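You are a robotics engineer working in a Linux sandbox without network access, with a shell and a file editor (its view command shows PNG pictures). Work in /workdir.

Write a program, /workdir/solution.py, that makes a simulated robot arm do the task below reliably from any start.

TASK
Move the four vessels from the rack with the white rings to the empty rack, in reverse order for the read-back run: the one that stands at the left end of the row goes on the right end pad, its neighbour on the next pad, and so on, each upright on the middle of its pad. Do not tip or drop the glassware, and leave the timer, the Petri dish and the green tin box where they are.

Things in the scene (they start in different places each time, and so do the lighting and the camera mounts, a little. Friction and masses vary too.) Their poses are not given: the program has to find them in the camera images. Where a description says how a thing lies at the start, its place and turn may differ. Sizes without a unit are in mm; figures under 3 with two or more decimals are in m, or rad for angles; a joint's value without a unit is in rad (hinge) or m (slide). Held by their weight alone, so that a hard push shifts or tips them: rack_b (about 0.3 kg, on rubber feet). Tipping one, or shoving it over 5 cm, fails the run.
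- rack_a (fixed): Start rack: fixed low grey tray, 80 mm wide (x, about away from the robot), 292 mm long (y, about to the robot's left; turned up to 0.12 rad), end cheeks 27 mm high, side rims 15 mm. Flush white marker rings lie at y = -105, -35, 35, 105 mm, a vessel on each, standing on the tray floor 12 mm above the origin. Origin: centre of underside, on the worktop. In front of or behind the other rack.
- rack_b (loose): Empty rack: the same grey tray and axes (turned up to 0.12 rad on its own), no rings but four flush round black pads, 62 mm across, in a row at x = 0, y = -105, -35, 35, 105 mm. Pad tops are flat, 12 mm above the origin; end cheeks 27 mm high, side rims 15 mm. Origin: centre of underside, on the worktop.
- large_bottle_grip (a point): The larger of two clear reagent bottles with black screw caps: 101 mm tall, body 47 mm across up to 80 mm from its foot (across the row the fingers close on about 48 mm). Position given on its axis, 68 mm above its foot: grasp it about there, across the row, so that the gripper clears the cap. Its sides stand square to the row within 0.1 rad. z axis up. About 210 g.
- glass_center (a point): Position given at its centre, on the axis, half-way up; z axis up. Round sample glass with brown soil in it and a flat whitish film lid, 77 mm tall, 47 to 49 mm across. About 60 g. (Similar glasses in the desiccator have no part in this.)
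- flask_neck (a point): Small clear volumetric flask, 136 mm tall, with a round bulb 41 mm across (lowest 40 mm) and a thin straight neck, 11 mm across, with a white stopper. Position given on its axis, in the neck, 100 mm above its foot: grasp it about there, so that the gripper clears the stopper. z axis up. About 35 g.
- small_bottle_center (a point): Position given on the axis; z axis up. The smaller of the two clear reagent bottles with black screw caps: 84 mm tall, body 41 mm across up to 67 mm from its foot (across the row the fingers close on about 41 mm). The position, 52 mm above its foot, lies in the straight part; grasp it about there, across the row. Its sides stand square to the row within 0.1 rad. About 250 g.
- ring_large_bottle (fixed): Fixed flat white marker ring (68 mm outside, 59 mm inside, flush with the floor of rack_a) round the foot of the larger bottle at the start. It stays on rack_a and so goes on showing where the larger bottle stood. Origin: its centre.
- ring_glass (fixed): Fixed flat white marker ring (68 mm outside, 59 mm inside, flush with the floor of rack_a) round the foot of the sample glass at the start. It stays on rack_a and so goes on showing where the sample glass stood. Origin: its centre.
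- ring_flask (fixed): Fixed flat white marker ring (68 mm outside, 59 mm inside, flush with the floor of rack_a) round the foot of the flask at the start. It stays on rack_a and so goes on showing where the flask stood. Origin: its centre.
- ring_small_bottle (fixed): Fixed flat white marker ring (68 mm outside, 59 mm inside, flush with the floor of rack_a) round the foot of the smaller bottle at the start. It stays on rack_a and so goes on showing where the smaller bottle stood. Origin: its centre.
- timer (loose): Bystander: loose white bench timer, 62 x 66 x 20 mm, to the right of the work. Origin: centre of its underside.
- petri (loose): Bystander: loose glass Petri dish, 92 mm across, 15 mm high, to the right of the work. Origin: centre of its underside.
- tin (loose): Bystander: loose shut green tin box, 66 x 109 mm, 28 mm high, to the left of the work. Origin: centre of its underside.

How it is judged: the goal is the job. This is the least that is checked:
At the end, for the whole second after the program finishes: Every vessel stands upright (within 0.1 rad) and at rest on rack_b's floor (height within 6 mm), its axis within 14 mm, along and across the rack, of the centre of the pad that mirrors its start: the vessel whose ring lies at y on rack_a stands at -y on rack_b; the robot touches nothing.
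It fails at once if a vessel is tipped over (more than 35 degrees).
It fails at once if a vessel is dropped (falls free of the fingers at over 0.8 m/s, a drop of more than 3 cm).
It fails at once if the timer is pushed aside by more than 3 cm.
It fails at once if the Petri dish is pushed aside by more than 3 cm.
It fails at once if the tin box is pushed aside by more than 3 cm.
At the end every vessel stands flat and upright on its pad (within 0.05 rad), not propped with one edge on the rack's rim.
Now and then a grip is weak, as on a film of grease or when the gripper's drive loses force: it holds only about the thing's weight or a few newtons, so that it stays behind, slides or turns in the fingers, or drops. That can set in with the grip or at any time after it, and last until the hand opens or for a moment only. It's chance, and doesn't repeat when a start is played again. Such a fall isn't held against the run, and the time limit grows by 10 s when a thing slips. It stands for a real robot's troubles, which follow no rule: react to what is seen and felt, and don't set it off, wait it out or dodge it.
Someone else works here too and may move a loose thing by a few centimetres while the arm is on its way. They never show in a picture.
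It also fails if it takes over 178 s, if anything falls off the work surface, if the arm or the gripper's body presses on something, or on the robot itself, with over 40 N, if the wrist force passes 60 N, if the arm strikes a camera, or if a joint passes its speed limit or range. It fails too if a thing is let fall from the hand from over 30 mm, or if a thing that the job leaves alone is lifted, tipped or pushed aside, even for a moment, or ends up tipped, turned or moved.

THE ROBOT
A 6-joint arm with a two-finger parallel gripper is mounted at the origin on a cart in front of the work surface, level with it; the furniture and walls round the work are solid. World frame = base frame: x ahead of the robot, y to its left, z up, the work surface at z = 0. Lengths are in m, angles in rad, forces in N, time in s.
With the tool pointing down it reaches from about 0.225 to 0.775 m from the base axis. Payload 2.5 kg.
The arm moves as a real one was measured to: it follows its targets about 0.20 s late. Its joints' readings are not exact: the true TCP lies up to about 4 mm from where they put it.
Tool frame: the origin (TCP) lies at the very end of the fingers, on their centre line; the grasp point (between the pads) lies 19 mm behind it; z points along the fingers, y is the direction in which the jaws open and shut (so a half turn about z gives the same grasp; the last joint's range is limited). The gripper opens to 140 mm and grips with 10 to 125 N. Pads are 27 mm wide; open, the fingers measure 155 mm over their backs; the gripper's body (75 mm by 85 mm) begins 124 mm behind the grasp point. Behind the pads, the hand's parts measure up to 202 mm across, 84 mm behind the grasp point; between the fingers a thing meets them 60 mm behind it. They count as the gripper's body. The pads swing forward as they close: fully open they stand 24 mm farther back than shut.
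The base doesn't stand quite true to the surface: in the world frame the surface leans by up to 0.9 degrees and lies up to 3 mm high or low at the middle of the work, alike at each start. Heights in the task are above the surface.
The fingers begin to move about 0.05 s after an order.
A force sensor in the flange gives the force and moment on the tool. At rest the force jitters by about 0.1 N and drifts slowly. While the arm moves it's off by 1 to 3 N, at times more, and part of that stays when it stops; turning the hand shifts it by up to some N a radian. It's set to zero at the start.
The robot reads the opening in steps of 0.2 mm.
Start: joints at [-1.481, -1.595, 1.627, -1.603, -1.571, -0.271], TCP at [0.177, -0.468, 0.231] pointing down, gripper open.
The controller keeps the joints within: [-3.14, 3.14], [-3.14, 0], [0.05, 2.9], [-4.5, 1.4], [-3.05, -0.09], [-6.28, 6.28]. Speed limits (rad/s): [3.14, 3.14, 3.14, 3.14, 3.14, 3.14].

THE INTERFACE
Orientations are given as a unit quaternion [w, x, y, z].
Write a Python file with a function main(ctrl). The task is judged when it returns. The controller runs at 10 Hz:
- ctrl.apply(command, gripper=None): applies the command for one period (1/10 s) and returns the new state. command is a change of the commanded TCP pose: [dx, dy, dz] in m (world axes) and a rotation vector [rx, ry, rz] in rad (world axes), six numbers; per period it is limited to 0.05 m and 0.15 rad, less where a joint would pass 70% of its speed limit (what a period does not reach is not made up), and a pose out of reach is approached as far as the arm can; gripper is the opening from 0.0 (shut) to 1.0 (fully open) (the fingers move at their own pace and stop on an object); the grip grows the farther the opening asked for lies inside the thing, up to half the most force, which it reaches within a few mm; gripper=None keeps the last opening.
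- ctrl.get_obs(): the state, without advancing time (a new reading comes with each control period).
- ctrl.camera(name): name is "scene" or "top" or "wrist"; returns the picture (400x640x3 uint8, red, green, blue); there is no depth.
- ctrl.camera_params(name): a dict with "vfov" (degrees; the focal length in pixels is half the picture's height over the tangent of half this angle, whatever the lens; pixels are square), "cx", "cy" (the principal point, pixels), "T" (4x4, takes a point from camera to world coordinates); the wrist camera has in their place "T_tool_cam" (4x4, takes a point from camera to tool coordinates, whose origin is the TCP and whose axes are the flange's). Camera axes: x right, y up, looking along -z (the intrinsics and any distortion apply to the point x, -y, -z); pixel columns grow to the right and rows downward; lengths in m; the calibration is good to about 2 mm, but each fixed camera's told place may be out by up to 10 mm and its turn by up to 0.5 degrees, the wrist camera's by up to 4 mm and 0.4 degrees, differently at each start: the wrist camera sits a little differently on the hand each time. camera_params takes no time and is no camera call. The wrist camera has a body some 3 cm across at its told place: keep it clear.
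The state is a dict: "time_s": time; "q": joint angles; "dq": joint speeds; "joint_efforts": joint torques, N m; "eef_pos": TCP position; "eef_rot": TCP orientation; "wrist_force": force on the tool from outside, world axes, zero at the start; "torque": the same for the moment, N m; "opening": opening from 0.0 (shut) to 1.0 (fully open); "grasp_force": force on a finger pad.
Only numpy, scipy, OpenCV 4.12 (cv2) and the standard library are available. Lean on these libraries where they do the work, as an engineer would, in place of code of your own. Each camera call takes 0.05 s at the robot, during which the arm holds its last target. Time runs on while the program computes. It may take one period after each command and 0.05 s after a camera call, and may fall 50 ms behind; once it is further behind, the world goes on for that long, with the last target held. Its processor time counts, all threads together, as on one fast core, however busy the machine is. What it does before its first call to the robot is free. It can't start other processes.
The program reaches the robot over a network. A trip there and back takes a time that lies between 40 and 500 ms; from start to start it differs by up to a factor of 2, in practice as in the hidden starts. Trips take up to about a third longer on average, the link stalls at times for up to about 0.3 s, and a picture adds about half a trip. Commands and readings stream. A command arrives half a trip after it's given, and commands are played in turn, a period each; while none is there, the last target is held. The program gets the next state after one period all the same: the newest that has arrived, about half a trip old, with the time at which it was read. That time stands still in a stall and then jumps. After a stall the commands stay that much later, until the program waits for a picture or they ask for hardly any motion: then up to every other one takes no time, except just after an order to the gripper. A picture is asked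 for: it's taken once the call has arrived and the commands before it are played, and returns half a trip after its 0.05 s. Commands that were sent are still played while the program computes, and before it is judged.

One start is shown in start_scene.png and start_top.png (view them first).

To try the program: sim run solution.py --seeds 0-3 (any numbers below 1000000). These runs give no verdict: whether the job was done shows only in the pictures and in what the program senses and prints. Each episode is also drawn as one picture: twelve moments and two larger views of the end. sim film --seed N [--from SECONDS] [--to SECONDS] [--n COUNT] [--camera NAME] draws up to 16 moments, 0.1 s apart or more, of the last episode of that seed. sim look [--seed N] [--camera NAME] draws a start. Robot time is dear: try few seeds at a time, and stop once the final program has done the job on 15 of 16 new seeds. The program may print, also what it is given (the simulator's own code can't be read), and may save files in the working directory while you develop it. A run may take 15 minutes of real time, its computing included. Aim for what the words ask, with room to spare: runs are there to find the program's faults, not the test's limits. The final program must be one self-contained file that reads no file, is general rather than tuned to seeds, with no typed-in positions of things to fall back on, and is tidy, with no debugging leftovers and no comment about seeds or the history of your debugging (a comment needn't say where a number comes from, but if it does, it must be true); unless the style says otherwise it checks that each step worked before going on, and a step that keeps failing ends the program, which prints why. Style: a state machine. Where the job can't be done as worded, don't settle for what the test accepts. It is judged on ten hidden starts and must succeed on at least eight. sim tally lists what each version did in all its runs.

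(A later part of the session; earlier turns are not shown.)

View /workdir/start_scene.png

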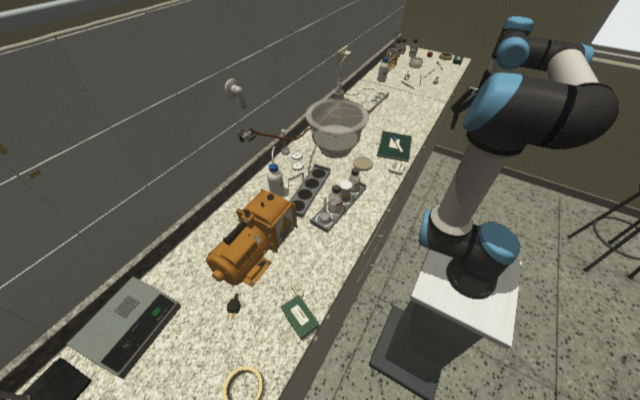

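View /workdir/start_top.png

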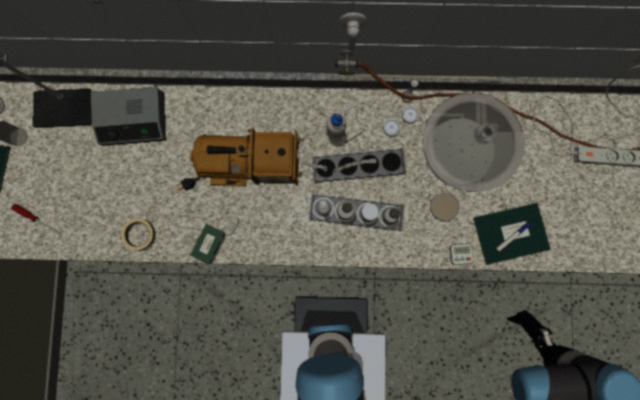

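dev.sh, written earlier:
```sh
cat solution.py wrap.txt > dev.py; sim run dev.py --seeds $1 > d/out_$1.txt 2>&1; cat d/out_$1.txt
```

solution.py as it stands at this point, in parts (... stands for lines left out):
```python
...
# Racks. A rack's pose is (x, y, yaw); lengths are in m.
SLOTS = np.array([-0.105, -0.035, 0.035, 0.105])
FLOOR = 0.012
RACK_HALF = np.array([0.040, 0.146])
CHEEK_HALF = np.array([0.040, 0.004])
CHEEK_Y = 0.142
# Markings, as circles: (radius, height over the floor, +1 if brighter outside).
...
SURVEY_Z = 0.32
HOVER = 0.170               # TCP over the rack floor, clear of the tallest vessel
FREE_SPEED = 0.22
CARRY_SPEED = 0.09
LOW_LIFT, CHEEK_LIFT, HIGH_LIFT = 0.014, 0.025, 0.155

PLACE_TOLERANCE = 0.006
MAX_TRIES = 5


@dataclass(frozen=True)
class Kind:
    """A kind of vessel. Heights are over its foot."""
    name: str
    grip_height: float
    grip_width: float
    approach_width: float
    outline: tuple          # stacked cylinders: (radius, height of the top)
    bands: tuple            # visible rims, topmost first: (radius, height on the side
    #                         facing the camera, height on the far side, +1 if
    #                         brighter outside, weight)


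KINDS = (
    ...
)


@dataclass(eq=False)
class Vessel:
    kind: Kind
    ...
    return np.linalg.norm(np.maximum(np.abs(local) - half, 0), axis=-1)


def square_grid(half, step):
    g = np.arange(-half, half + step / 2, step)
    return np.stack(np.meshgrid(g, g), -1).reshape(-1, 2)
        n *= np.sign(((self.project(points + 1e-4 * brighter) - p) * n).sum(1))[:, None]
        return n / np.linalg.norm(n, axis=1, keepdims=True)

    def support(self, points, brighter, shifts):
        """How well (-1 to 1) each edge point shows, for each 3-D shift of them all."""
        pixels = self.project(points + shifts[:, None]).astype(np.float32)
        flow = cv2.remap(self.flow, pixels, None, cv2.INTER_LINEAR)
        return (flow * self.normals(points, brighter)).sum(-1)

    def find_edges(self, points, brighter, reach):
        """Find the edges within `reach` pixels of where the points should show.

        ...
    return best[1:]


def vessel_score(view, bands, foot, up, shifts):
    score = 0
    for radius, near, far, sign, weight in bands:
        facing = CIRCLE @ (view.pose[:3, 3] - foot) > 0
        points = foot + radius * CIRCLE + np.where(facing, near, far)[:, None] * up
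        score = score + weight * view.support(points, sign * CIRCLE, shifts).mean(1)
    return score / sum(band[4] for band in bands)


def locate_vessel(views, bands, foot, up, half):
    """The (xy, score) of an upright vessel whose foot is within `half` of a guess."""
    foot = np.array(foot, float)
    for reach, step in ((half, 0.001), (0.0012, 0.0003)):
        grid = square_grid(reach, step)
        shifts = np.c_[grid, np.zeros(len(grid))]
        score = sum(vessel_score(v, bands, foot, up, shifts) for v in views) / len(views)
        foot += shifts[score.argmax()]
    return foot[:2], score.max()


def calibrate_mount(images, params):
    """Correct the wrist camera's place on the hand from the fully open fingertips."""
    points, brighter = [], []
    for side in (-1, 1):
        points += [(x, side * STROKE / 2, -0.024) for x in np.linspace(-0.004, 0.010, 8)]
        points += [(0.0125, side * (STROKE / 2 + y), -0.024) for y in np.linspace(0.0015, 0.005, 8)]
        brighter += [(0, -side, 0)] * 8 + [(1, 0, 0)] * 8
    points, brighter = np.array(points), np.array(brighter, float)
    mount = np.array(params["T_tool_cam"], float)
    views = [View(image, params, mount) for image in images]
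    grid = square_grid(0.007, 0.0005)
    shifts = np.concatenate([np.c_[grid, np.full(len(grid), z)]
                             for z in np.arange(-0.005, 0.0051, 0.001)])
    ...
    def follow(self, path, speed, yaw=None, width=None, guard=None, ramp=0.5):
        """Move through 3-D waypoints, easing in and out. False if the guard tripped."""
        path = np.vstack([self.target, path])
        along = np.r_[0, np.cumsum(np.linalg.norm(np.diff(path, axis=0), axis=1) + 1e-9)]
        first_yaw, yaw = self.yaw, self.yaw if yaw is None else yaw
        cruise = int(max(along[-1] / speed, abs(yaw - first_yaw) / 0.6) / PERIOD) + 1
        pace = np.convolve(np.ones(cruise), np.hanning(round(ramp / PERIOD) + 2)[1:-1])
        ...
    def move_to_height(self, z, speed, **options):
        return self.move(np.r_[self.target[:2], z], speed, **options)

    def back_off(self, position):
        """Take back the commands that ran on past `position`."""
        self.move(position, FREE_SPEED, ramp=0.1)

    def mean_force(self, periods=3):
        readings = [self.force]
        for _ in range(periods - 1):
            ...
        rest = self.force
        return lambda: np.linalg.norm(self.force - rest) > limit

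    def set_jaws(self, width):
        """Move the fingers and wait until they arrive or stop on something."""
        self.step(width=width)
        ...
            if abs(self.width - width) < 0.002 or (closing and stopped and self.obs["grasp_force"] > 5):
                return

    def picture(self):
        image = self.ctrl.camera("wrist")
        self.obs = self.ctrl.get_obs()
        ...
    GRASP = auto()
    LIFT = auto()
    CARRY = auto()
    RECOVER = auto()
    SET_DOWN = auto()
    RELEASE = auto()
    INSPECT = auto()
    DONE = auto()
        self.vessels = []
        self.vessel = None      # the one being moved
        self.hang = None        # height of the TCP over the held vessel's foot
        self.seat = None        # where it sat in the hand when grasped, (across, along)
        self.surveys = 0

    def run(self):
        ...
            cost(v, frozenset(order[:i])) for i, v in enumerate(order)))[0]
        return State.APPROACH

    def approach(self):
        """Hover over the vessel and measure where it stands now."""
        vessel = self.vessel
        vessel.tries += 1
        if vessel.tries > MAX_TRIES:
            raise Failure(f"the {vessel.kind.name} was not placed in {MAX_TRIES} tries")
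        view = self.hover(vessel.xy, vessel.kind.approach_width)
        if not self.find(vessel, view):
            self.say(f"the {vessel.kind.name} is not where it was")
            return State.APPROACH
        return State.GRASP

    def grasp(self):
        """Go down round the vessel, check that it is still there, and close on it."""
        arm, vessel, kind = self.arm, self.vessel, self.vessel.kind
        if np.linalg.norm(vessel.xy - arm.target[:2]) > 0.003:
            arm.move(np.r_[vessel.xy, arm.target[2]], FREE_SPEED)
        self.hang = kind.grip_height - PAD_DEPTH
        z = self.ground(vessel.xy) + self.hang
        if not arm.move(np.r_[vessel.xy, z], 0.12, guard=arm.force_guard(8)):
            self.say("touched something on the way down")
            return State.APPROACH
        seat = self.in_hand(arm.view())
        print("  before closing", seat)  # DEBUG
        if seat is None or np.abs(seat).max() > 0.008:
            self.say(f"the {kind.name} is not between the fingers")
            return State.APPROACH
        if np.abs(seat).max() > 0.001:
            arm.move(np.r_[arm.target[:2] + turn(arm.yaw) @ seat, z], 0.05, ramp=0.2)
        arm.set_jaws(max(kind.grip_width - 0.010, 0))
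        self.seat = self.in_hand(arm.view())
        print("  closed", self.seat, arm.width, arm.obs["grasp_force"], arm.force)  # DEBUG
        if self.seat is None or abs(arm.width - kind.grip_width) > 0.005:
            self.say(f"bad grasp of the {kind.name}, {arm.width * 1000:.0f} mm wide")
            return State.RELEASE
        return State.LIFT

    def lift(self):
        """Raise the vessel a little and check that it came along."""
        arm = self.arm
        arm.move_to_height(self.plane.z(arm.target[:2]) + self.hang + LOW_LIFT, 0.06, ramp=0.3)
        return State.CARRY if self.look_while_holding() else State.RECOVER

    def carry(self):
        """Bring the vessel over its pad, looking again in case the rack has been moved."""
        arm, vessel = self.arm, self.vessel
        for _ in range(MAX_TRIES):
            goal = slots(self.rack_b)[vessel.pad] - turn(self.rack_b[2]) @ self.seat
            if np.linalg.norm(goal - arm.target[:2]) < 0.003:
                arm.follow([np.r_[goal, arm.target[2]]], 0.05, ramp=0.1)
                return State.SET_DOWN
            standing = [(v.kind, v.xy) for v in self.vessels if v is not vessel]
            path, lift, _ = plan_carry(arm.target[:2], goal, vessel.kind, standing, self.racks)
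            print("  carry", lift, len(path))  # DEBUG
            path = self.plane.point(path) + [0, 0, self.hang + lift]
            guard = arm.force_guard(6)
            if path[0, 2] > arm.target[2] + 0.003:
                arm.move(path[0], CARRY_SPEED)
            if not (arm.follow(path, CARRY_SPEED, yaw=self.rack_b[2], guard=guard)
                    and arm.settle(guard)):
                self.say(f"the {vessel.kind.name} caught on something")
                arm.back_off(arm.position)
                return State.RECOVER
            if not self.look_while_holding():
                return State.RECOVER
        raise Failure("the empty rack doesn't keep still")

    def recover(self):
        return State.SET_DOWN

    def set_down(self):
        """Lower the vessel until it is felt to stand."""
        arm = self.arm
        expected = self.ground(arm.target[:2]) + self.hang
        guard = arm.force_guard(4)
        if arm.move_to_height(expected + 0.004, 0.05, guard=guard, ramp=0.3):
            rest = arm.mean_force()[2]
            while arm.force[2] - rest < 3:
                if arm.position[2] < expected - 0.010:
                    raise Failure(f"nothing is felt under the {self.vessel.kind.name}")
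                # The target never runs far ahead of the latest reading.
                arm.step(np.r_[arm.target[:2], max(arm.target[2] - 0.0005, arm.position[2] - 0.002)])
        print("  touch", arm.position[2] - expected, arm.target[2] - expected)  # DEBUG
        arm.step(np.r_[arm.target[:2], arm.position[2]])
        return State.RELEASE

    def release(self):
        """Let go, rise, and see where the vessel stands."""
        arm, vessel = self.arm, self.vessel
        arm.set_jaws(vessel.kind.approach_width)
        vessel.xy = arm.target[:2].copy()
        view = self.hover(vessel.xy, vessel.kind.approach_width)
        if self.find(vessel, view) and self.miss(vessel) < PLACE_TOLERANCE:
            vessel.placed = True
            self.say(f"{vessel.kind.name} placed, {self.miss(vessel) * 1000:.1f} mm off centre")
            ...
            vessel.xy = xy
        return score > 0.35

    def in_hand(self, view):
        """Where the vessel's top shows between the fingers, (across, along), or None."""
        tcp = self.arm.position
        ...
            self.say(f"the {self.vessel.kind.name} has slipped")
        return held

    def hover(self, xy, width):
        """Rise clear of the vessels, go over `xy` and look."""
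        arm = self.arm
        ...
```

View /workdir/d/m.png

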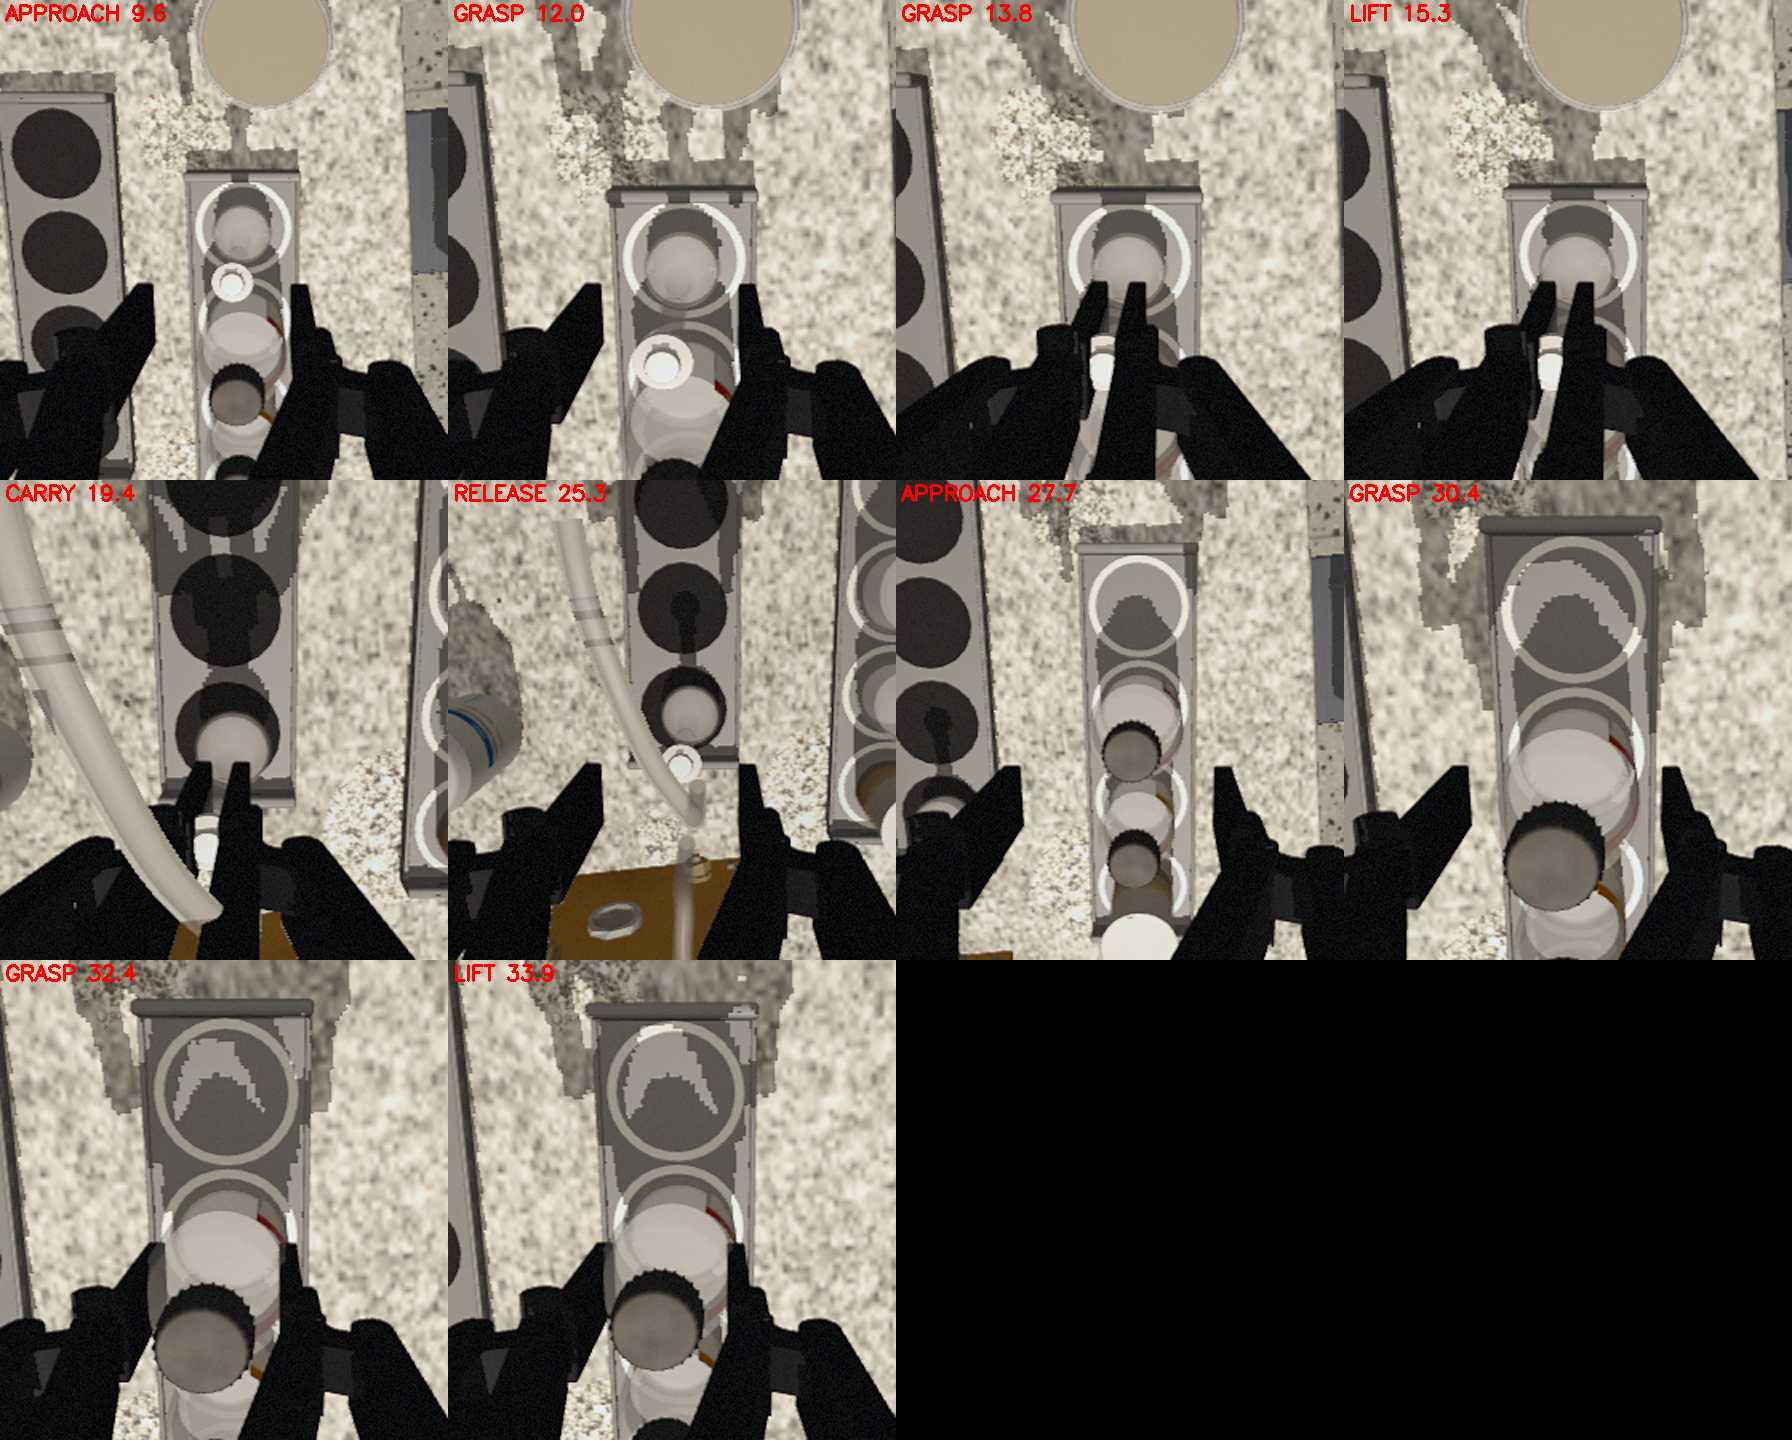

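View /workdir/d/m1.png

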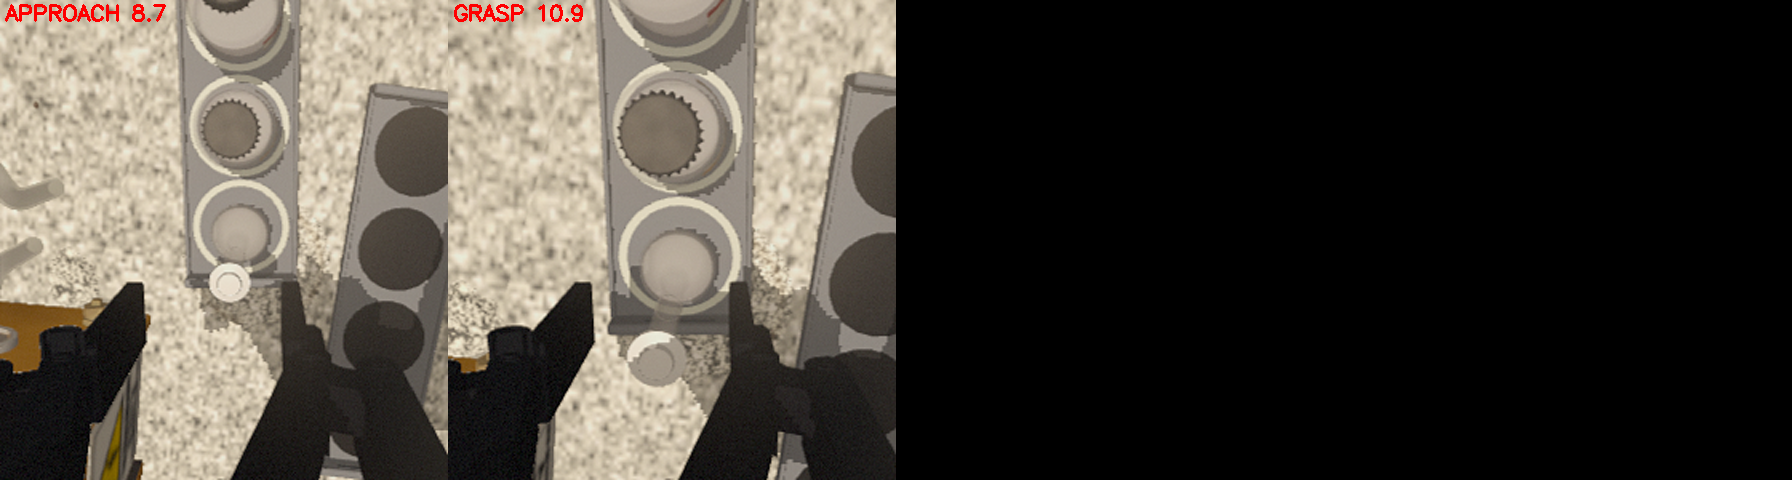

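```bash
cd /workdir; python3 - <<'E'
s=open('solution.py').read()
def rep(a,b):
    global s
    assert s.count(a)==1,(s.count(a),a)
    s=s.replace(a,b)
def between(a,b,new):
    global s
    i=s.index(a); j=s.index(b,i); s=s[:i]+new+s[j:]
rep("CARRY_SPEED = 0.09\n","CARRY_SPEED = 0.08\nHOP = 0.040                 # a vessel is carried no farther than this between looks\nFIRM_GRIP = 35.0            # N on a pad\n")
between("    bands: tuple ","@dataclass(eq=False)",'''    bands: tuple            # its visible rims


KINDS = (
    Kind("large bottle", 0.068, 0.047, 0.078, ((0.025, 0.095), (0.016, 0.120)),
         (Band(0.0153, 0.107, 0.118, 1, 0.75), Band(0.0245, 0.042, 0.042, -1, 0.25))),
    Kind("small bottle", 0.052, 0.040, 0.072, ((0.022, 0.080), (0.016, 0.101)),
         (Band(0.0151, 0.091, 0.100, 1, 0.75), Band(0.0210, 0.036, 0.036, -1, 0.25))),
    Kind("sample glass", 0.043, 0.047, 0.078, ((0.025, 0.077),),
         (Band(0.0243, 0.074, 0.075, -1, 0.5), Band(0.0243, 0.074, 0.075, 0, 0.5))),
    Kind("flask", 0.100, 0.010, 0.056, ((0.021, 0.045), (0.010, 0.138)),
         (Band(0.0097, 0.133, 0.133, 0, 0.4), Band(0.0175, 0.015, 0.020, -1, 0.6))),
)


''')
rep('''@dataclass(frozen=True)
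class Kind:''','''@dataclass(frozen=True)
class Band:
    """A round rim of a vessel, as the camera sees it from above."""
    radius: float
    near: float             # height of its outline on the side facing the camera
    far: float              # and on the other side
    sign: int               # +1 if brighter outside, -1 if darker, 0 if it may be either
    weight: float


@dataclass(frozen=True)
class Kind:''')
between("    def support(","    def find_edges",'''    def support(self, points, brighter, shifts, signed=True):
        """How well (-1 to 1) each edge point shows, for each 3-D shift of them all."""
        pixels = self.project(points + shifts[:, None]).astype(np.float32)
        flow = cv2.remap(self.flow, pixels, None, cv2.INTER_LINEAR)
        across = (flow * self.normals(points, brighter)).sum(-1)
        return across if signed else 2 * across ** 2 - (flow ** 2).sum(-1)

''')
between("def vessel_score","def calibrate_mount",'''def vessel_score(view, bands, foot, up, shifts):
    facing = CIRCLE @ (view.pose[:3, 3] - foot) > 0
    score = 0
    for band in bands:
        points = foot + band.radius * CIRCLE + np.where(facing, band.near, band.far)[:, None] * up
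        support = view.support(points, (band.sign or 1) * CIRCLE, shifts, signed=band.sign != 0)
        score = score + band.weight * support.mean(1)
    return score / sum(band.weight for band in bands)


def locate_vessel(views, bands, foot, up, half, yaw=0.0):
    """The (xy, score) of an upright vessel whose foot is within `half` of a guess.

    `half` may be a pair, for axes turned by `yaw`.
    """
    foot = np.array(foot, float)
    for reach, step in ((half, 0.001), (0.001, 0.00025)):
        grid = level_grid(reach, step) @ turn(yaw).T
        shifts = np.c_[grid, np.zeros(len(grid))]
        score = sum(vessel_score(v, bands, foot, up, shifts) for v in views) / len(views)
        foot += shifts[score.argmax()]
    return foot[:2], score.max()


''')
between("def square_grid","@dataclass\nclass Plane",'''def level_grid(half, step):
    axes = [np.arange(-h, h + step / 2, step) for h in np.broadcast_to(half, 2)]
    return np.stack(np.meshgrid(*axes), -1).reshape(-1, 2)


def arc_length(path):
    return np.r_[0, np.cumsum(np.linalg.norm(np.diff(path, axis=0), axis=1) + 1e-9)]


def resample(path, distances):
    along = arc_length(path)
    return np.column_stack([np.interp(distances, along, axis) for axis in path.T])


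''')
rep("square_grid(0.007","level_grid(0.007")
between("        along = np.r_[0, np.cumsum(np.linalg.norm(np.diff(path, axis=0), axis=1) + 1e-9)]\n        first","    def move(",'''        length = arc_length(path)[-1]
        first_yaw, yaw = self.yaw, self.yaw if yaw is None else yaw
        cruise = int(max(length / speed, abs(yaw - first_yaw) / 0.6) / PERIOD) + 1
        pace = np.convolve(np.ones(cruise), np.hanning(round(ramp / PERIOD) + 2)[1:-1])
        shares = np.cumsum(pace) / pace.sum()
        for share, point in zip(shares, resample(path, shares * length)):
            self.step(point, first_yaw + share * (yaw - first_yaw), width)
            width = None
            if guard and guard():
                return False
        return True

''')
between("    def back_off","    def mean_force","")
between("    def set_jaws","    def picture",'''    def touch_down(self, lowest):
        """Creep down until something is felt, or as far as `lowest`."""
        rest = self.mean_force()[2]
        for _ in range(100):
            if self.force[2] - rest > 4 or self.position[2] < lowest + 0.0005:
                break
            # The target never runs far ahead of the latest reading.
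            z = max(self.target[2] - 0.0006, self.position[2] - 0.0025, lowest)
            self.step(np.r_[self.target[:2], z])
        self.step(np.r_[self.target[:2], self.position[2]])

    def close_on(self, width):
        """Close gently on a thing of that width and wait for the grip to build up."""
        for gap in (0.007, 0.004, 0.002, 0.0005, -0.001, -0.003, -0.009):
            self.step(width=width + gap)
        for _ in range(12):
            self.step()
            if self.obs["grasp_force"] > 50:
                break

    def open_to(self, width):
        """Let go gently and wait for the fingers to arrive."""
        self.step(width=min(self.width + 0.003, width))
        self.step(width=width)
        for _ in range(20):
            if abs(self.width - width) < 0.002:
                return
            self.step()
        raise Failure("the fingers don't open")

''')
rep("    RECOVER = auto()\n","    RECOVER = auto()\n    REGRIP = auto()\n")
rep('''        self.seat = None        # where it sat in the hand when grasped, (across, along)
''','''        self.hang_doubt = 0.0   # how much less than `hang` that may be
        self.seat = None        # how far along the row from the TCP it showed when grasped
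        self.slipped_at = None  # where the TCP was when it slipped
''')
between("    def approach(self)","    def release(self)",'''    def approach(self):
        """Hover over the vessel and measure where it stands now."""
        vessel = self.vessel
        self.count_try()
        if self.find(vessel, self.hover(vessel.xy, vessel.kind.approach_width)):
            return State.GRASP
        self.say(f"the {vessel.kind.name} is not to be seen standing where it was")
        return State.APPROACH

    def grasp(self):
        """Go down round the vessel, check that it is still there, and close on it."""
        arm, vessel, kind = self.arm, self.vessel, self.vessel.kind
        self.hang, self.hang_doubt = kind.grip_height - PAD_DEPTH, 0.0
        if np.linalg.norm(vessel.xy - arm.target[:2]) > 0.003:
            arm.follow([np.r_[vessel.xy, arm.target[2]]], FREE_SPEED)
        if not arm.move(self.grasp_point(), 0.13, guard=arm.force_guard(8)):
            self.say("touched something on the way down")
            return State.APPROACH
        if not self.find(vessel, arm.view()) or np.linalg.norm(self.grasp_point() - arm.target) > 0.008:
            self.say(f"the {kind.name} is not between the fingers")
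            return State.APPROACH
        arm.follow([self.grasp_point()], 0.03, ramp=0.1)
        return State.LIFT if self.close() else State.RELEASE

    def lift(self):
        """Raise the vessel a little and check that it came along."""
        arm = self.arm
        arm.move_to_height(self.plane.z(arm.target[:2]) + self.hang + LOW_LIFT, 0.06, ramp=0.3)
        view = arm.view()
        self.track_rack(view)
        self.slipped_at = arm.target.copy()
        return State.CARRY if self.still_held(view) else State.RECOVER

    def carry(self):
        """Bring the vessel over its pad, looking again in case the rack has been moved."""
        arm, vessel = self.arm, self.vessel
        for _ in range(MAX_TRIES):
            goal = slots(self.rack_b)[vessel.pad] - turn(self.rack_b[2]) @ [0, self.seat]
            if np.linalg.norm(goal - arm.target[:2]) < 0.003:
                arm.follow([np.r_[goal, arm.target[2]]], 0.03, ramp=0.1)
                return State.SET_DOWN
            standing = [(v.kind, v.xy) for v in self.vessels if v is not vessel]
            path, lift, _ = plan_carry(arm.target[:2], goal, vessel.kind, standing, self.racks)
            print("  carry", lift, arc_length(path)[-1])  # DEBUG
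            path = self.plane.point(path) + [0, 0, self.hang + lift]
            if path[0, 2] > arm.target[2] + 0.003:
                arm.move(path[0], CARRY_SPEED)
            if not self.hop_along(path):
                return State.RECOVER
        raise Failure("the empty rack doesn't keep still")

    def recover(self):
        """After a slip, take the weight off the fingers so that they can grip afresh."""
        arm, kind = self.arm, self.vessel.kind
        if arm.width < kind.grip_width - 0.007:
            self.say(f"the {kind.name} has left the fingers")
            return State.RELEASE
        # Going back to where it slipped rights a vessel that has been dragged.
        arm.move(np.r_[self.slipped_at[:2], arm.target[2]], CARRY_SPEED, ramp=0.2)
        xy = arm.target[:2]
        radius = kind.outline[0][0]
        over_rack = any(box_distance(to_rack(r, xy), RACK_HALF) < radius for r in self.racks)
        lowest = self.plane.z(xy) + self.hang - self.hang_doubt - (0 if over_rack else FLOOR)
        arm.touch_down(lowest - 0.002, pace=0.001)
        on_floor = any(box_distance(to_rack(r, xy), FLAT_HALF - radius) == 0 for r in self.racks)
        return State.RELEASE if on_floor else State.REGRIP

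    def regrip(self):
        """Grip afresh where the vessel can't be trusted to stand, the fingers fencing it in."""
        arm, kind = self.arm, self.vessel.kind
        self.count_try()
        arm.open_to(kind.grip_width + 0.006)
        floor = self.plane.z(arm.target[:2])
        arm.move_to_height(floor + kind.grip_height - PAD_DEPTH, 0.04, ramp=0.2,
                           guard=arm.force_guard(5))
        # It may stand on anything from the worktop to a rack's rim.
        self.hang, self.hang_doubt = arm.position[2] - floor + FLOOR, RIM
        if self.close():
            return State.LIFT
        return State.REGRIP if arm.width > kind.grip_width - 0.007 else State.RELEASE

    def set_down(self):
        """Lower the vessel until it is felt to stand."""
        arm = self.arm
        expected = self.plane.z(arm.target[:2]) + self.hang
        if arm.move_to_height(expected + 0.003, 0.05, guard=arm.force_guard(6), ramp=0.3):
            arm.touch_down(expected - self.hang_doubt - 0.007)
        else:
            arm.step(arm.position)
        print("  touch", round((arm.position[2] - expected) * 1000, 1), arm.force)  # DEBUG
        return State.RELEASE

''')
rep("def touch_down(self, lowest):","def touch_down(self, lowest, pace=0.0006):")
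rep("self.target[2] - 0.0006, self.position[2] - 0.0025, lowest","self.target[2] - pace, self.position[2] - 4 * pace, lowest")
rep("RACK_HALF = np.array([0.040, 0.146])\n","RIM = 0.015\nRACK_HALF = np.array([0.040, 0.146])\nFLAT_HALF = np.array([0.033, 0.137])    # the floor, clear of the rims and cheeks\n")
rep("arm.set_jaws(vessel.kind.approach_width)","arm.open_to(vessel.kind.approach_width)")
between("    def in_hand(","    def hover(",'''    def count_try(self):
        self.vessel.tries += 1
        if self.vessel.tries > MAX_TRIES:
            raise Failure(f"the {self.vessel.kind.name} was not placed in {MAX_TRIES} tries")

    def grasp_point(self):
        """Where the TCP goes to grasp the vessel."""
        foot = np.r_[self.vessel.xy, self.ground(self.vessel.xy)]
        return foot + self.vessel.kind.grip_height * self.plane.up - [0, 0, PAD_DEPTH]

    def close(self):
        """Close the fingers. True if they have a firm hold of the vessel."""
        arm, kind = self.arm, self.vessel.kind
        arm.close_on(kind.grip_width)
        self.seat = self.in_hand(arm.view())
        print("  closed", round(arm.width * 1000, 1), round(arm.obs["grasp_force"]), arm.force)  # DEBUG
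        good = (self.seat is not None and abs(arm.width - kind.grip_width) < 0.005
                and arm.obs["grasp_force"] > FIRM_GRIP)
        if not good:
            self.say(f"poor grip on the {kind.name}: {arm.width * 1000:.0f} mm, "
                     f"{arm.obs['grasp_force']:.0f} N")
        return good

    def in_hand(self, view):
        """How far along the row from the TCP the held vessel shows, or None.

        The camera looks at it aslant, so this changes when it slides down too.
        """
        arm, kind = self.arm, self.vessel.kind
        bands = [band for band in kind.bands if band.sign]
        foot = arm.position - [0, 0, self.hang - self.hang_doubt / 2]
        xy, score = locate_vessel([view], bands, foot, np.array([0, 0, 1.0]), (0.002, 0.016), arm.yaw)
        print("  hand %.1f" % arm.obs["time_s"], round(score, 2), ((xy - foot[:2]) @ turn(arm.yaw) * 1000).round(1))  # DEBUG
        return ((xy - foot[:2]) @ turn(arm.yaw))[1] if score > 0.2 else None

    def still_held(self, view):
        seat = self.in_hand(view)
        held = seat is not None and abs(seat - self.seat) < 0.0016
        if not held:
            self.say(f"the {self.vessel.kind.name} has slipped")
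        return held

    def hop_along(self, path):
        """Carry the vessel along a path, watching it. False if it slips or catches."""
        arm = self.arm
        length = arc_length(path)[-1]
        marks = np.linspace(0, length, int(length / HOP) + 2)
        first_yaw = arm.yaw
        for begin, end in zip(marks, marks[1:]):
            leg = resample(path, np.linspace(begin, end, 9))
            pushed, firm = arm.force_guard(4), arm.obs["grasp_force"] > FIRM_GRIP

            def alarm():
                return pushed() or (firm and arm.obs["grasp_force"] < FIRM_GRIP)
            yaw = first_yaw + (self.rack_b[2] - first_yaw) * end / length
            calm = arm.follow(leg[1:], CARRY_SPEED, yaw=yaw, guard=alarm, ramp=0.2)
            if calm and end == length:
                calm = arm.settle(alarm)
            if not calm:
                self.slipped_at = arm.position
                arm.move(self.slipped_at, FREE_SPEED, ramp=0.1)
                self.say(f"the hold on the {self.vessel.kind.name} has changed")
                return self.still_held(arm.view())
            view = arm.view()
            self.slipped_at = leg[3]
            if not self.still_held(view):
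                return False
        self.track_rack(view)
        return True

''')
rep("MAX_TRIES = 5","MAX_TRIES = 6")
open('solution.py','w').write(s)
E
bash dev.sh 1-3
```

```text
seed 1: ran (96.78 s, 2.12 s of it while the program computed)
  peaks (forces smoothed over 0.04 s; joint_speed as a share of its limit): {'wrist_N': 33.64, 'joint_speed': 0.28}
  printed:
    0.0 SURVEY
    top 0.95421768267394 [np.float64(0.17531437816707346), np.float64(0.46174837034672217)]
    [[0.14 0.07 0.76 0.23]
     [0.84 0.52 0.34 0.31]
     [0.53 0.84 0.26 0.23]
     [0.23 0.3  0.07 0.61]] [ 0.56   -0.0507  0.1125] [ 0.433   0.0932 -0.0176] Plane(origin=array([0.4862, 0.032 ]), height=np.float64(0.01323544042231416), slope=array([ 0.0269, -0.0012]))
       5.9 s  from right to left: sample glass, large bottle, small bottle, flask
    5.9 CHOOSE
    5.9 APPROACH
      rack 0.64 [-1.1 -0.9 -1. ]
      find flask 0.8 [-0.8 -0.7]
    8.7 GRASP
      find flask 0.72 [-0.2 -0.7]
      hand 12.4 0.69 [0.5 0.3]
      closed 8.4 61 [-1.2353 -0.6294  3.1727]
    12.4 LIFT
      rack 0.73 [-0.5 -0.4 -0.7]
      hand 13.8 0.68 [0.5 0.3]
    13.8 CARRY
      carry 0.014 0.13651673604891537
      hand 14.9 0.71 [0.3 0.3]
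      hand 15.9 0.64 [0.  0.3]
      hand 16.9 0.66 [-0.5  0. ]
      hand 18.6 0.76 [-0.  0.]
      rack 0.28 [0.6 0.5 1.8]
    18.7 SET_DOWN
      touch 3.1 [-5.1345 -0.3815 13.5018]
    20.4 RELEASE
      rack 0.64 [0.4 0.6 1.2]
      find flask 0.91 [3.5 1.3]
      22.8 s  flask placed, 3.0 mm off centre
    22.8 CHOOSE
    22.8 APPROACH
      rack 0.45 [-0.8 -0.7 -3.4]
      find small bottle 0.71 [-1.  -0.5]
    25.0 GRASP
      find small bottle 0.69 [-0.8 -1.7]
      hand 29.0 0.61 [-0.5 -0.5]
      closed 39.4 60 [-2.0338  0.8242  5.8239]
    29.0 LIFT
      rack 0.33 [-1.  -0.6  1.9]
      hand 30.4 0.61 [-0.5 -0.5]
    30.4 CARRY
      carry 0.014 0.16526265104871404
      hand 31.5 0.54 [-0.5 -0.2]
      hand 32.5 0.64 [-0.2 -0.7]
      hand 33.5 0.64 [-0.5 -0.5]
      hand 34.6 0.65 [-0.5 -0.5]
      hand 36.1 0.3 [-0.5 -0.2]
      rack 0.35 [ 1.3  0.4 -1.1]
    36.2 SET_DOWN
      touch 2.0 [-7.4132 -0.1161 18.3913]
    38.0 RELEASE
      rack 0.74 [0.7 0.8 1.9]
      find small bottle 0.43 [3.5 1.5]
      40.8 s  small bottle placed, 3.0 mm off centre
    40.8 CHOOSE
    40.8 APPROACH
      rack 0.31 [-1.4 -0.7 -2.2]
      find large bottle 0.71 [-1. -1.]
    43.2 GRASP
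      find large bottle 0.77 [-0.8 -1. ]
      hand 47.1 0.74 [-0.5 -0.2]
      closed 46.6 59 [-2.5538  0.4164  6.2604]
    47.1 LIFT
      rack 0.12 [-0.8 -0.3 -1.8]
      hand 48.5 0.76 [-0.3 -0.2]
    48.5 CARRY
      carry 0.025 0.2865558761441622
      hand 50.5 0.75 [-0.2 -0.2]
      hand 51.6 0.74 [-0.3 -0.2]
      hand 52.6 0.74 [-0.5 -0.2]
      hand 53.6 0.76 [-0.5 -0.2]
      hand 54.6 0.76 [-0.5 -0.5]
      hand 55.7 0.77 [-0.5 -0.2]
      hand 56.7 0.75 [-0.5 -0.2]
      hand 58.4 0.71 [-0.5  0. ]
      rack 0.39 [1.7 0.3 3.5]
    58.5 SET_DOWN
      touch 0.9 [-5.735  -1.9716 12.1428]
    60.8 RELEASE
      rack 0.65 [0.5 0.6 0.1]
      find large bottle 0.47 [3.2 1.5]
      63.4 s  large bottle placed, 3.0 mm off centre
    63.4 CHOOSE
    63.4 APPROACH
      rack 0.22 [-1.9 -0.2 -4.1]
      find sample glass 0.91 [-2.  -0.5]
    66.5 GRASP
      find sample glass 0.67 [-1.  0.]
      hand 70.5 0.71 [ 0.5 -0.2]
      closed 45.6 62 [-1.4896 -0.5491  3.4818]
    70.5 LIFT
      rack 0.08 [-20.4 -18.   -0. ]
      71.9 s  the empty rack has been moved
      hand 71.9 0.68 [ 0.5 -0.3]
    71.9 CARRY
      carry 0.025 0.4225004129878348
      hand 73.9 0.63 [ 0.5 -1. ]
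      hand 75.0 0.64 [ 0.5 -0.5]
      hand 76.0 0.65 [ 0.5 -0.2]
      hand 77.0 0.65 [ 0.5 -0.7]
      hand 78.1 0.61 [ 0.5 -1. ]
      hand 79.1 0.61 [ 0.5 -1. ]
      hand 80.1 0.62 [ 0.5 -1. ]
      hand 81.1 0.62 [ 0.5 -1. ]
      hand 82.2 0.61 [ 0.5 -1. ]
      hand 83.2 0.61 [ 0.5 -1. ]
      hand 84.8 0.62 [ 0.5 -1. ]
      rack 0.23 [21.7 17.8  4.5]
      84.8 s  the empty rack has been moved
      carry 0.014 0.028151851257731234
      hand 86.5 0.62 [ 0.5 -1. ]
      rack 0.21 [-0.  0. -0.]
    86.7 SET_DOWN
      touch -0.6 [-4.5627 -1.5497 14.0624]
    89.1 RELEASE
      rack 0.35 [ 0.6  0.8 -0.3]
      find sample glass 0.94 [3.5 0. ]
      91.8 s  sample glass placed, 2.9 mm off centre
    91.8 CHOOSE
    91.8 INSPECT
      rack 0.58 [0.9 0.6 0.2]
      find sample glass 0.68 [-0.5 -0.7]
      final sample glass 0.0026953745220391224
      find large bottle 0.83 [ 0.  -1.5]
      final large bottle 0.0027807259206316763
      find small bottle 0.88 [-0.5 -0.7]
      final small bottle 0.0023259662083963883
      find flask 0.75 [0.2 0.3]
      final flask 0.0033040460874904304
      95.1 s  all four vessels stand on their pads
    /workdir/d/r_139570.pk
seed 2: ran (105.39 s, 2.07 s of it while the program computed)
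  peaks (forces smoothed over 0.04 s; joint_speed as a share of its limit): {'wrist_N': 19.81, 'joint_speed': 0.26}; upsets: ['rack_b was moved 19 mm at 10.6 s']
  printed:
    0.0 SURVEY
    top 0.9503876678542694 [np.float64(0.30932950283038635), np.float64(0.18130559341980204)]
    [[0.23 0.17 0.3  0.61]
     [0.82 0.52 0.47 0.35]
     [0.5  0.66 0.35 0.42]
     [0.15 0.1  0.73 0.25]] [ 0.4875 -0.0249 -0.0991] [ 0.6102 -0.0893 -0.106 ] Plane(origin=array([ 0.5552, -0.0565]), height=np.float64(0.01526767598505657), slope=array([ 0.0127, -0.0012]))
       6.6 s  from right to left: flask, large bottle, small bottle, sample glass
    6.6 CHOOSE
    6.6 APPROACH
      rack 0.62 [ 0.6 -1.1  1.3]
      find flask 0.91 [ 0.5 -0.5]
    9.6 GRASP
      find flask 0.84 [-0.2 -0.2]
      hand 13.5 0.69 [0.  0.3]
      closed 8.4 61 [-0.7867 -0.6811  3.1598]
    13.5 LIFT
      rack 0.58 [16.7 -9.1  1. ]
      15.0 s  the empty rack has been moved
      hand 15.0 0.65 [0.2 0. ]
    15.0 CARRY
      carry 0.014 0.24012711063577213
      hand 16.1 0.68 [-0.  -0.2]
      hand 17.2 0.63 [-0.  -0.2]
      hand 18.3 0.58 [0.5 0. ]
      hand 19.5 0.63 [ 0.5 -0. ]
      hand 20.6 0.74 [-0.3  0. ]
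      hand 21.7 0.69 [0.2 0. ]
      hand 23.4 0.73 [0.5 0.3]
      rack 0.56 [-0.9  0.5 -3.3]
    23.5 SET_DOWN
      touch -1.2 [-2.0718 -0.6676  7.941 ]
    26.3 RELEASE
      rack 0.72 [ 0.   0.2 -1.8]
      find flask 0.7 [0.8 0. ]
      29.0 s  flask placed, 0.7 mm off centre
    29.0 CHOOSE
    29.0 APPROACH
      rack 0.82 [ 0.6 -0.5  4.6]
      find large bottle 0.78 [ 0.3 -0.5]
    31.4 GRASP
      find large bottle 0.76 [-0.5 -0.5]
      hand 35.6 0.76 [-0.3 -0.2]
      closed 46.2 59 [-2.6782 -0.1762  7.8718]
    35.6 LIFT
      rack 0.72 [ 0.  -0.3  0.1]
      hand 37.2 0.78 [-0.3 -0.2]
    37.2 CARRY
      carry 0.014 0.1512539128029574
      hand 38.3 0.79 [-0.5 -0.5]
      hand 39.4 0.78 [-0.2 -0.2]
      hand 40.6 0.68 [-0.3 -0.2]
      hand 42.3 0.77 [-0.5 -0.5]
      rack 0.39 [-0.5  0.2 -3.5]
    42.5 SET_DOWN
      touch 0.7 [-2.4375 -0.1425  5.2478]
    44.7 RELEASE
      rack 0.76 [0.1 0.3 0.1]
      find large bottle 0.64 [1.8 1.5]
      47.4 s  large bottle placed, 2.2 mm off centre
    47.4 CHOOSE
    47.4 APPROACH
      rack 0.64 [0.2 0.2 2.4]
      find small bottle 0.69 [ 0.  -0.2]
    49.8 GRASP
      find small bottle 0.52 [-0.2 -0.5]
      hand 54.0 0.39 [-0.  0.]
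      closed 38.8 61 [-2.1998 -0.1665  6.3216]
    54.0 LIFT
      rack 0.44 [-0.1 -0.5  0.9]
      hand 55.6 0.42 [ 0.  -0.5]
    55.6 CARRY
      carry 0.014 0.23914010419043583
      hand 56.8 0.38 [-0.2 -1.5]
      hand 57.9 0.42 [-0.3 -0.5]
      hand 59.0 0.61 [-0.  -1.5]
      hand 60.1 0.65 [-0.3 -1.5]
      hand 61.3 0.52 [ 0.2 -0.7]
      hand 63.1 0.58 [ 0.  -1.2]
      rack 0.37 [-0.1 -0.  -2.3]
    63.2 SET_DOWN
      touch 2.1 [-2.3103  0.1286  5.9623]
    65.1 RELEASE
      rack 0.62 [ 0.2  0.2 -1.3]
      find small bottle 0.63 [1.8 0.8]
      68.0 s  small bottle placed, 1.7 mm off centre
    68.0 CHOOSE
    68.0 APPROACH
      rack 0.41 [-0.3  0.7  1.3]
      find sample glass 0.77 [-0.2  0. ]
    70.8 GRASP
      find sample glass 0.68 [-0.2 -0.5]
      hand 75.1 0.82 [ 0.5 -0.7]
      closed 46.8 14 [-0.8009 -0.7869  1.1473]
      75.1 s  poor grip on the sample glass: 47 mm, 14 N
    75.1 RELEASE
      rack 0.42 [-0.  -0.1  0. ]
      find sample glass 0.79 [ 0.8 -1. ]
    77.9 APPROACH
      rack 0.42 [ 0.   0.  -0.1]
      find sample glass 0.8 [0. 0.]
    78.6 GRASP
      find sample glass 0.67 [-0.2 -0.2]
      hand 82.9 0.8 [ 0.3 -0.2]
      closed 45.6 61 [-0.9656 -0.844   3.3876]
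    82.9 LIFT
      rack 0.28 [-0.2 -0.5  0.8]
      hand 84.4 0.81 [ 0.5 -0.5]
    84.4 CARRY
      carry 0.014 0.356347746895298
      hand 85.6 0.9 [ 0.5 -0.5]
      hand 86.7 0.85 [ 0.5 -0.5]
      hand 87.8 0.85 [ 0.5 -0.5]
      hand 89.0 0.89 [ 0.5 -0.2]
      hand 90.1 0.88 [ 0.5 -0.2]
      hand 91.2 0.88 [ 0.5 -0.3]
      hand 92.3 0.86 [ 0.3 -0.2]
      hand 93.4 0.9 [ 0.5 -0.5]
      hand 95.1 0.92 [ 0.5 -0.5]
      rack 0.15 [ 0.9 -0.6 -7.2]
    95.3 SET_DOWN
      touch 3.2 [-2.78    0.2522 11.297 ]
    97.1 RELEASE
      rack 0.4 [-0.3  0.5  4.9]
      find sample glass 0.95 [2.5 0.5]
      99.9 s  sample glass placed, 2.3 mm off centre
    99.9 CHOOSE
    99.9 INSPECT
      rack 0.6 [ 0.2  0.6 -0.2]
      find flask 0.57 [-0.8  0.3]
      final flask 0.00032285444102653053
      find large bottle 0.82 [-0.8 -1.2]
      final large bottle 0.0009881033358554482
      find small bottle 0.89 [-0.8 -1.5]
      final small bottle 0.001304415172770371
      find sample glass 0.96 [-0.2 -1. ]
      final sample glass 0.002152848780927115
     103.7 s  all four vessels stand on their pads
    /workdir/d/r_142908.pk
seed 3: ran (62.61 s, 1.67 s of it while the program computed)
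  peaks (forces smoothed over 0.04 s; joint_speed as a share of its limit): {'wrist_N': 25.77, 'joint_speed': 0.27}; upsets: ['rack_b was moved 25 mm at 7.3 s']
  printed:
    0.0 SURVEY
    top 0.9625615535791117 [np.float64(0.19233117798642035), np.float64(0.5475469475267656)]
    [[ 0.83  0.47  0.37  0.28]
     [ 0.43  0.85  0.26  0.24]
     [ 0.09  0.04  0.62  0.18]
     [ 0.09  0.29 -0.03  0.65]] [ 0.5915 -0.0608  0.0234] [ 0.4311 -0.0655 -0.0796] Plane(origin=array([ 0.5057, -0.0745]), height=np.float64(0.014499998075039475), slope=array([ 0.0149, -0.0023]))
       5.9 s  from right to left: large bottle, small bottle, sample glass, flask
    5.9 CHOOSE
    5.9 APPROACH
      rack 0.78 [-13.5  20.8  -0.9]
       8.6 s  the empty rack has been moved
      find flask 0.79 [-1.  -0.2]
    8.6 GRASP
      find flask 0.78 [-0.8 -1. ]
      hand 12.3 0.71 [-0.3 -0.2]
      closed 8.4 61 [ 0.5259 -0.1023  2.0047]
    12.3 LIFT
      rack 0.68 [-0.6 -0.5 -0.2]
      hand 13.7 0.72 [0.3 0.8]
    13.7 CARRY
      carry 0.014 0.2986932585687375
      hand 14.7 0.68 [0.3 1. ]
      hand 15.7 0.67 [0.2 0.3]
      hand 16.7 0.7 [0.  0.8]
      hand 17.8 0.73 [0.3 0.5]
      hand 18.8 0.69 [-0.  0.]
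      hand 19.8 0.71 [0.5 0.5]
      hand 20.8 0.75 [-0.   1.3]
      hand 22.5 0.74 [-0.5 -0.3]
      rack 0.37 [-0.2  0.   1.8]
    22.6 SET_DOWN
      touch 3.0 [-1.8097  0.9138 11.7036]
    24.2 RELEASE
      rack 0.68 [0.7 0.3 0.1]
      find flask 0.9 [2.2 1. ]
      26.6 s  flask placed, 1.8 mm off centre
    26.6 CHOOSE
    26.6 APPROACH
      rack 0.91 [-0.2 -0.1 -3.1]
      find sample glass 0.54 [-1.8 -1. ]
    29.3 GRASP
      find sample glass 0.54 [ -5.8 -23. ]
      31.9 s  the sample glass is not between the fingers
    31.9 APPROACH
      rack 0.85 [-0.1 -0.2  0.1]
      find sample glass 0.47 [ 5.5 23.5]
    34.5 GRASP
      find sample glass 0.52 [-5.8 23. ]
      37.7 s  the sample glass is not between the fingers
    37.7 APPROACH
      rack 0.93 [0.2 0.3 0.4]
      find sample glass 0.79 [  6.2 -23.2]
    40.3 GRASP
      find sample glass 0.53 [ -5.8 -23. ]
      43.5 s  the sample glass is not between the fingers
    43.5 APPROACH
      rack 0.85 [-0.2 -0.3 -0.7]
      find sample glass 0.48 [ 5.8 23.3]
    46.2 GRASP
      find sample glass 0.53 [ -5.8 -23.2]
      49.4 s  the sample glass is not between the fingers
    49.4 APPROACH
      rack 0.85 [ 0. -0.  0.]
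      find sample glass 0.48 [ 6.  23.3]
    52.1 GRASP
      find sample glass 0.54 [ -6.  -23.2]
      55.3 s  the sample glass is not between the fingers
    55.3 APPROACH
      rack 0.86 [ 0.   0.  -0.1]
      find sample glass 0.48 [ 6.  23.3]
    58.0 GRASP
      find sample glass 0.53 [ -6.  -23.2]
      61.1 s  the sample glass is not between the fingers
    61.1 APPROACH
    Stopped: the sample glass was not placed in 6 tries
    /workdir/d/r_142324.pk
seed 1 drawn, picture: /workdir/pics/film_13_1.png
seed 2 drawn, picture: /workdir/pics/film_13_2.png
seed 3 drawn, picture: /workdir/pics/film_13_3.png
3 run
```

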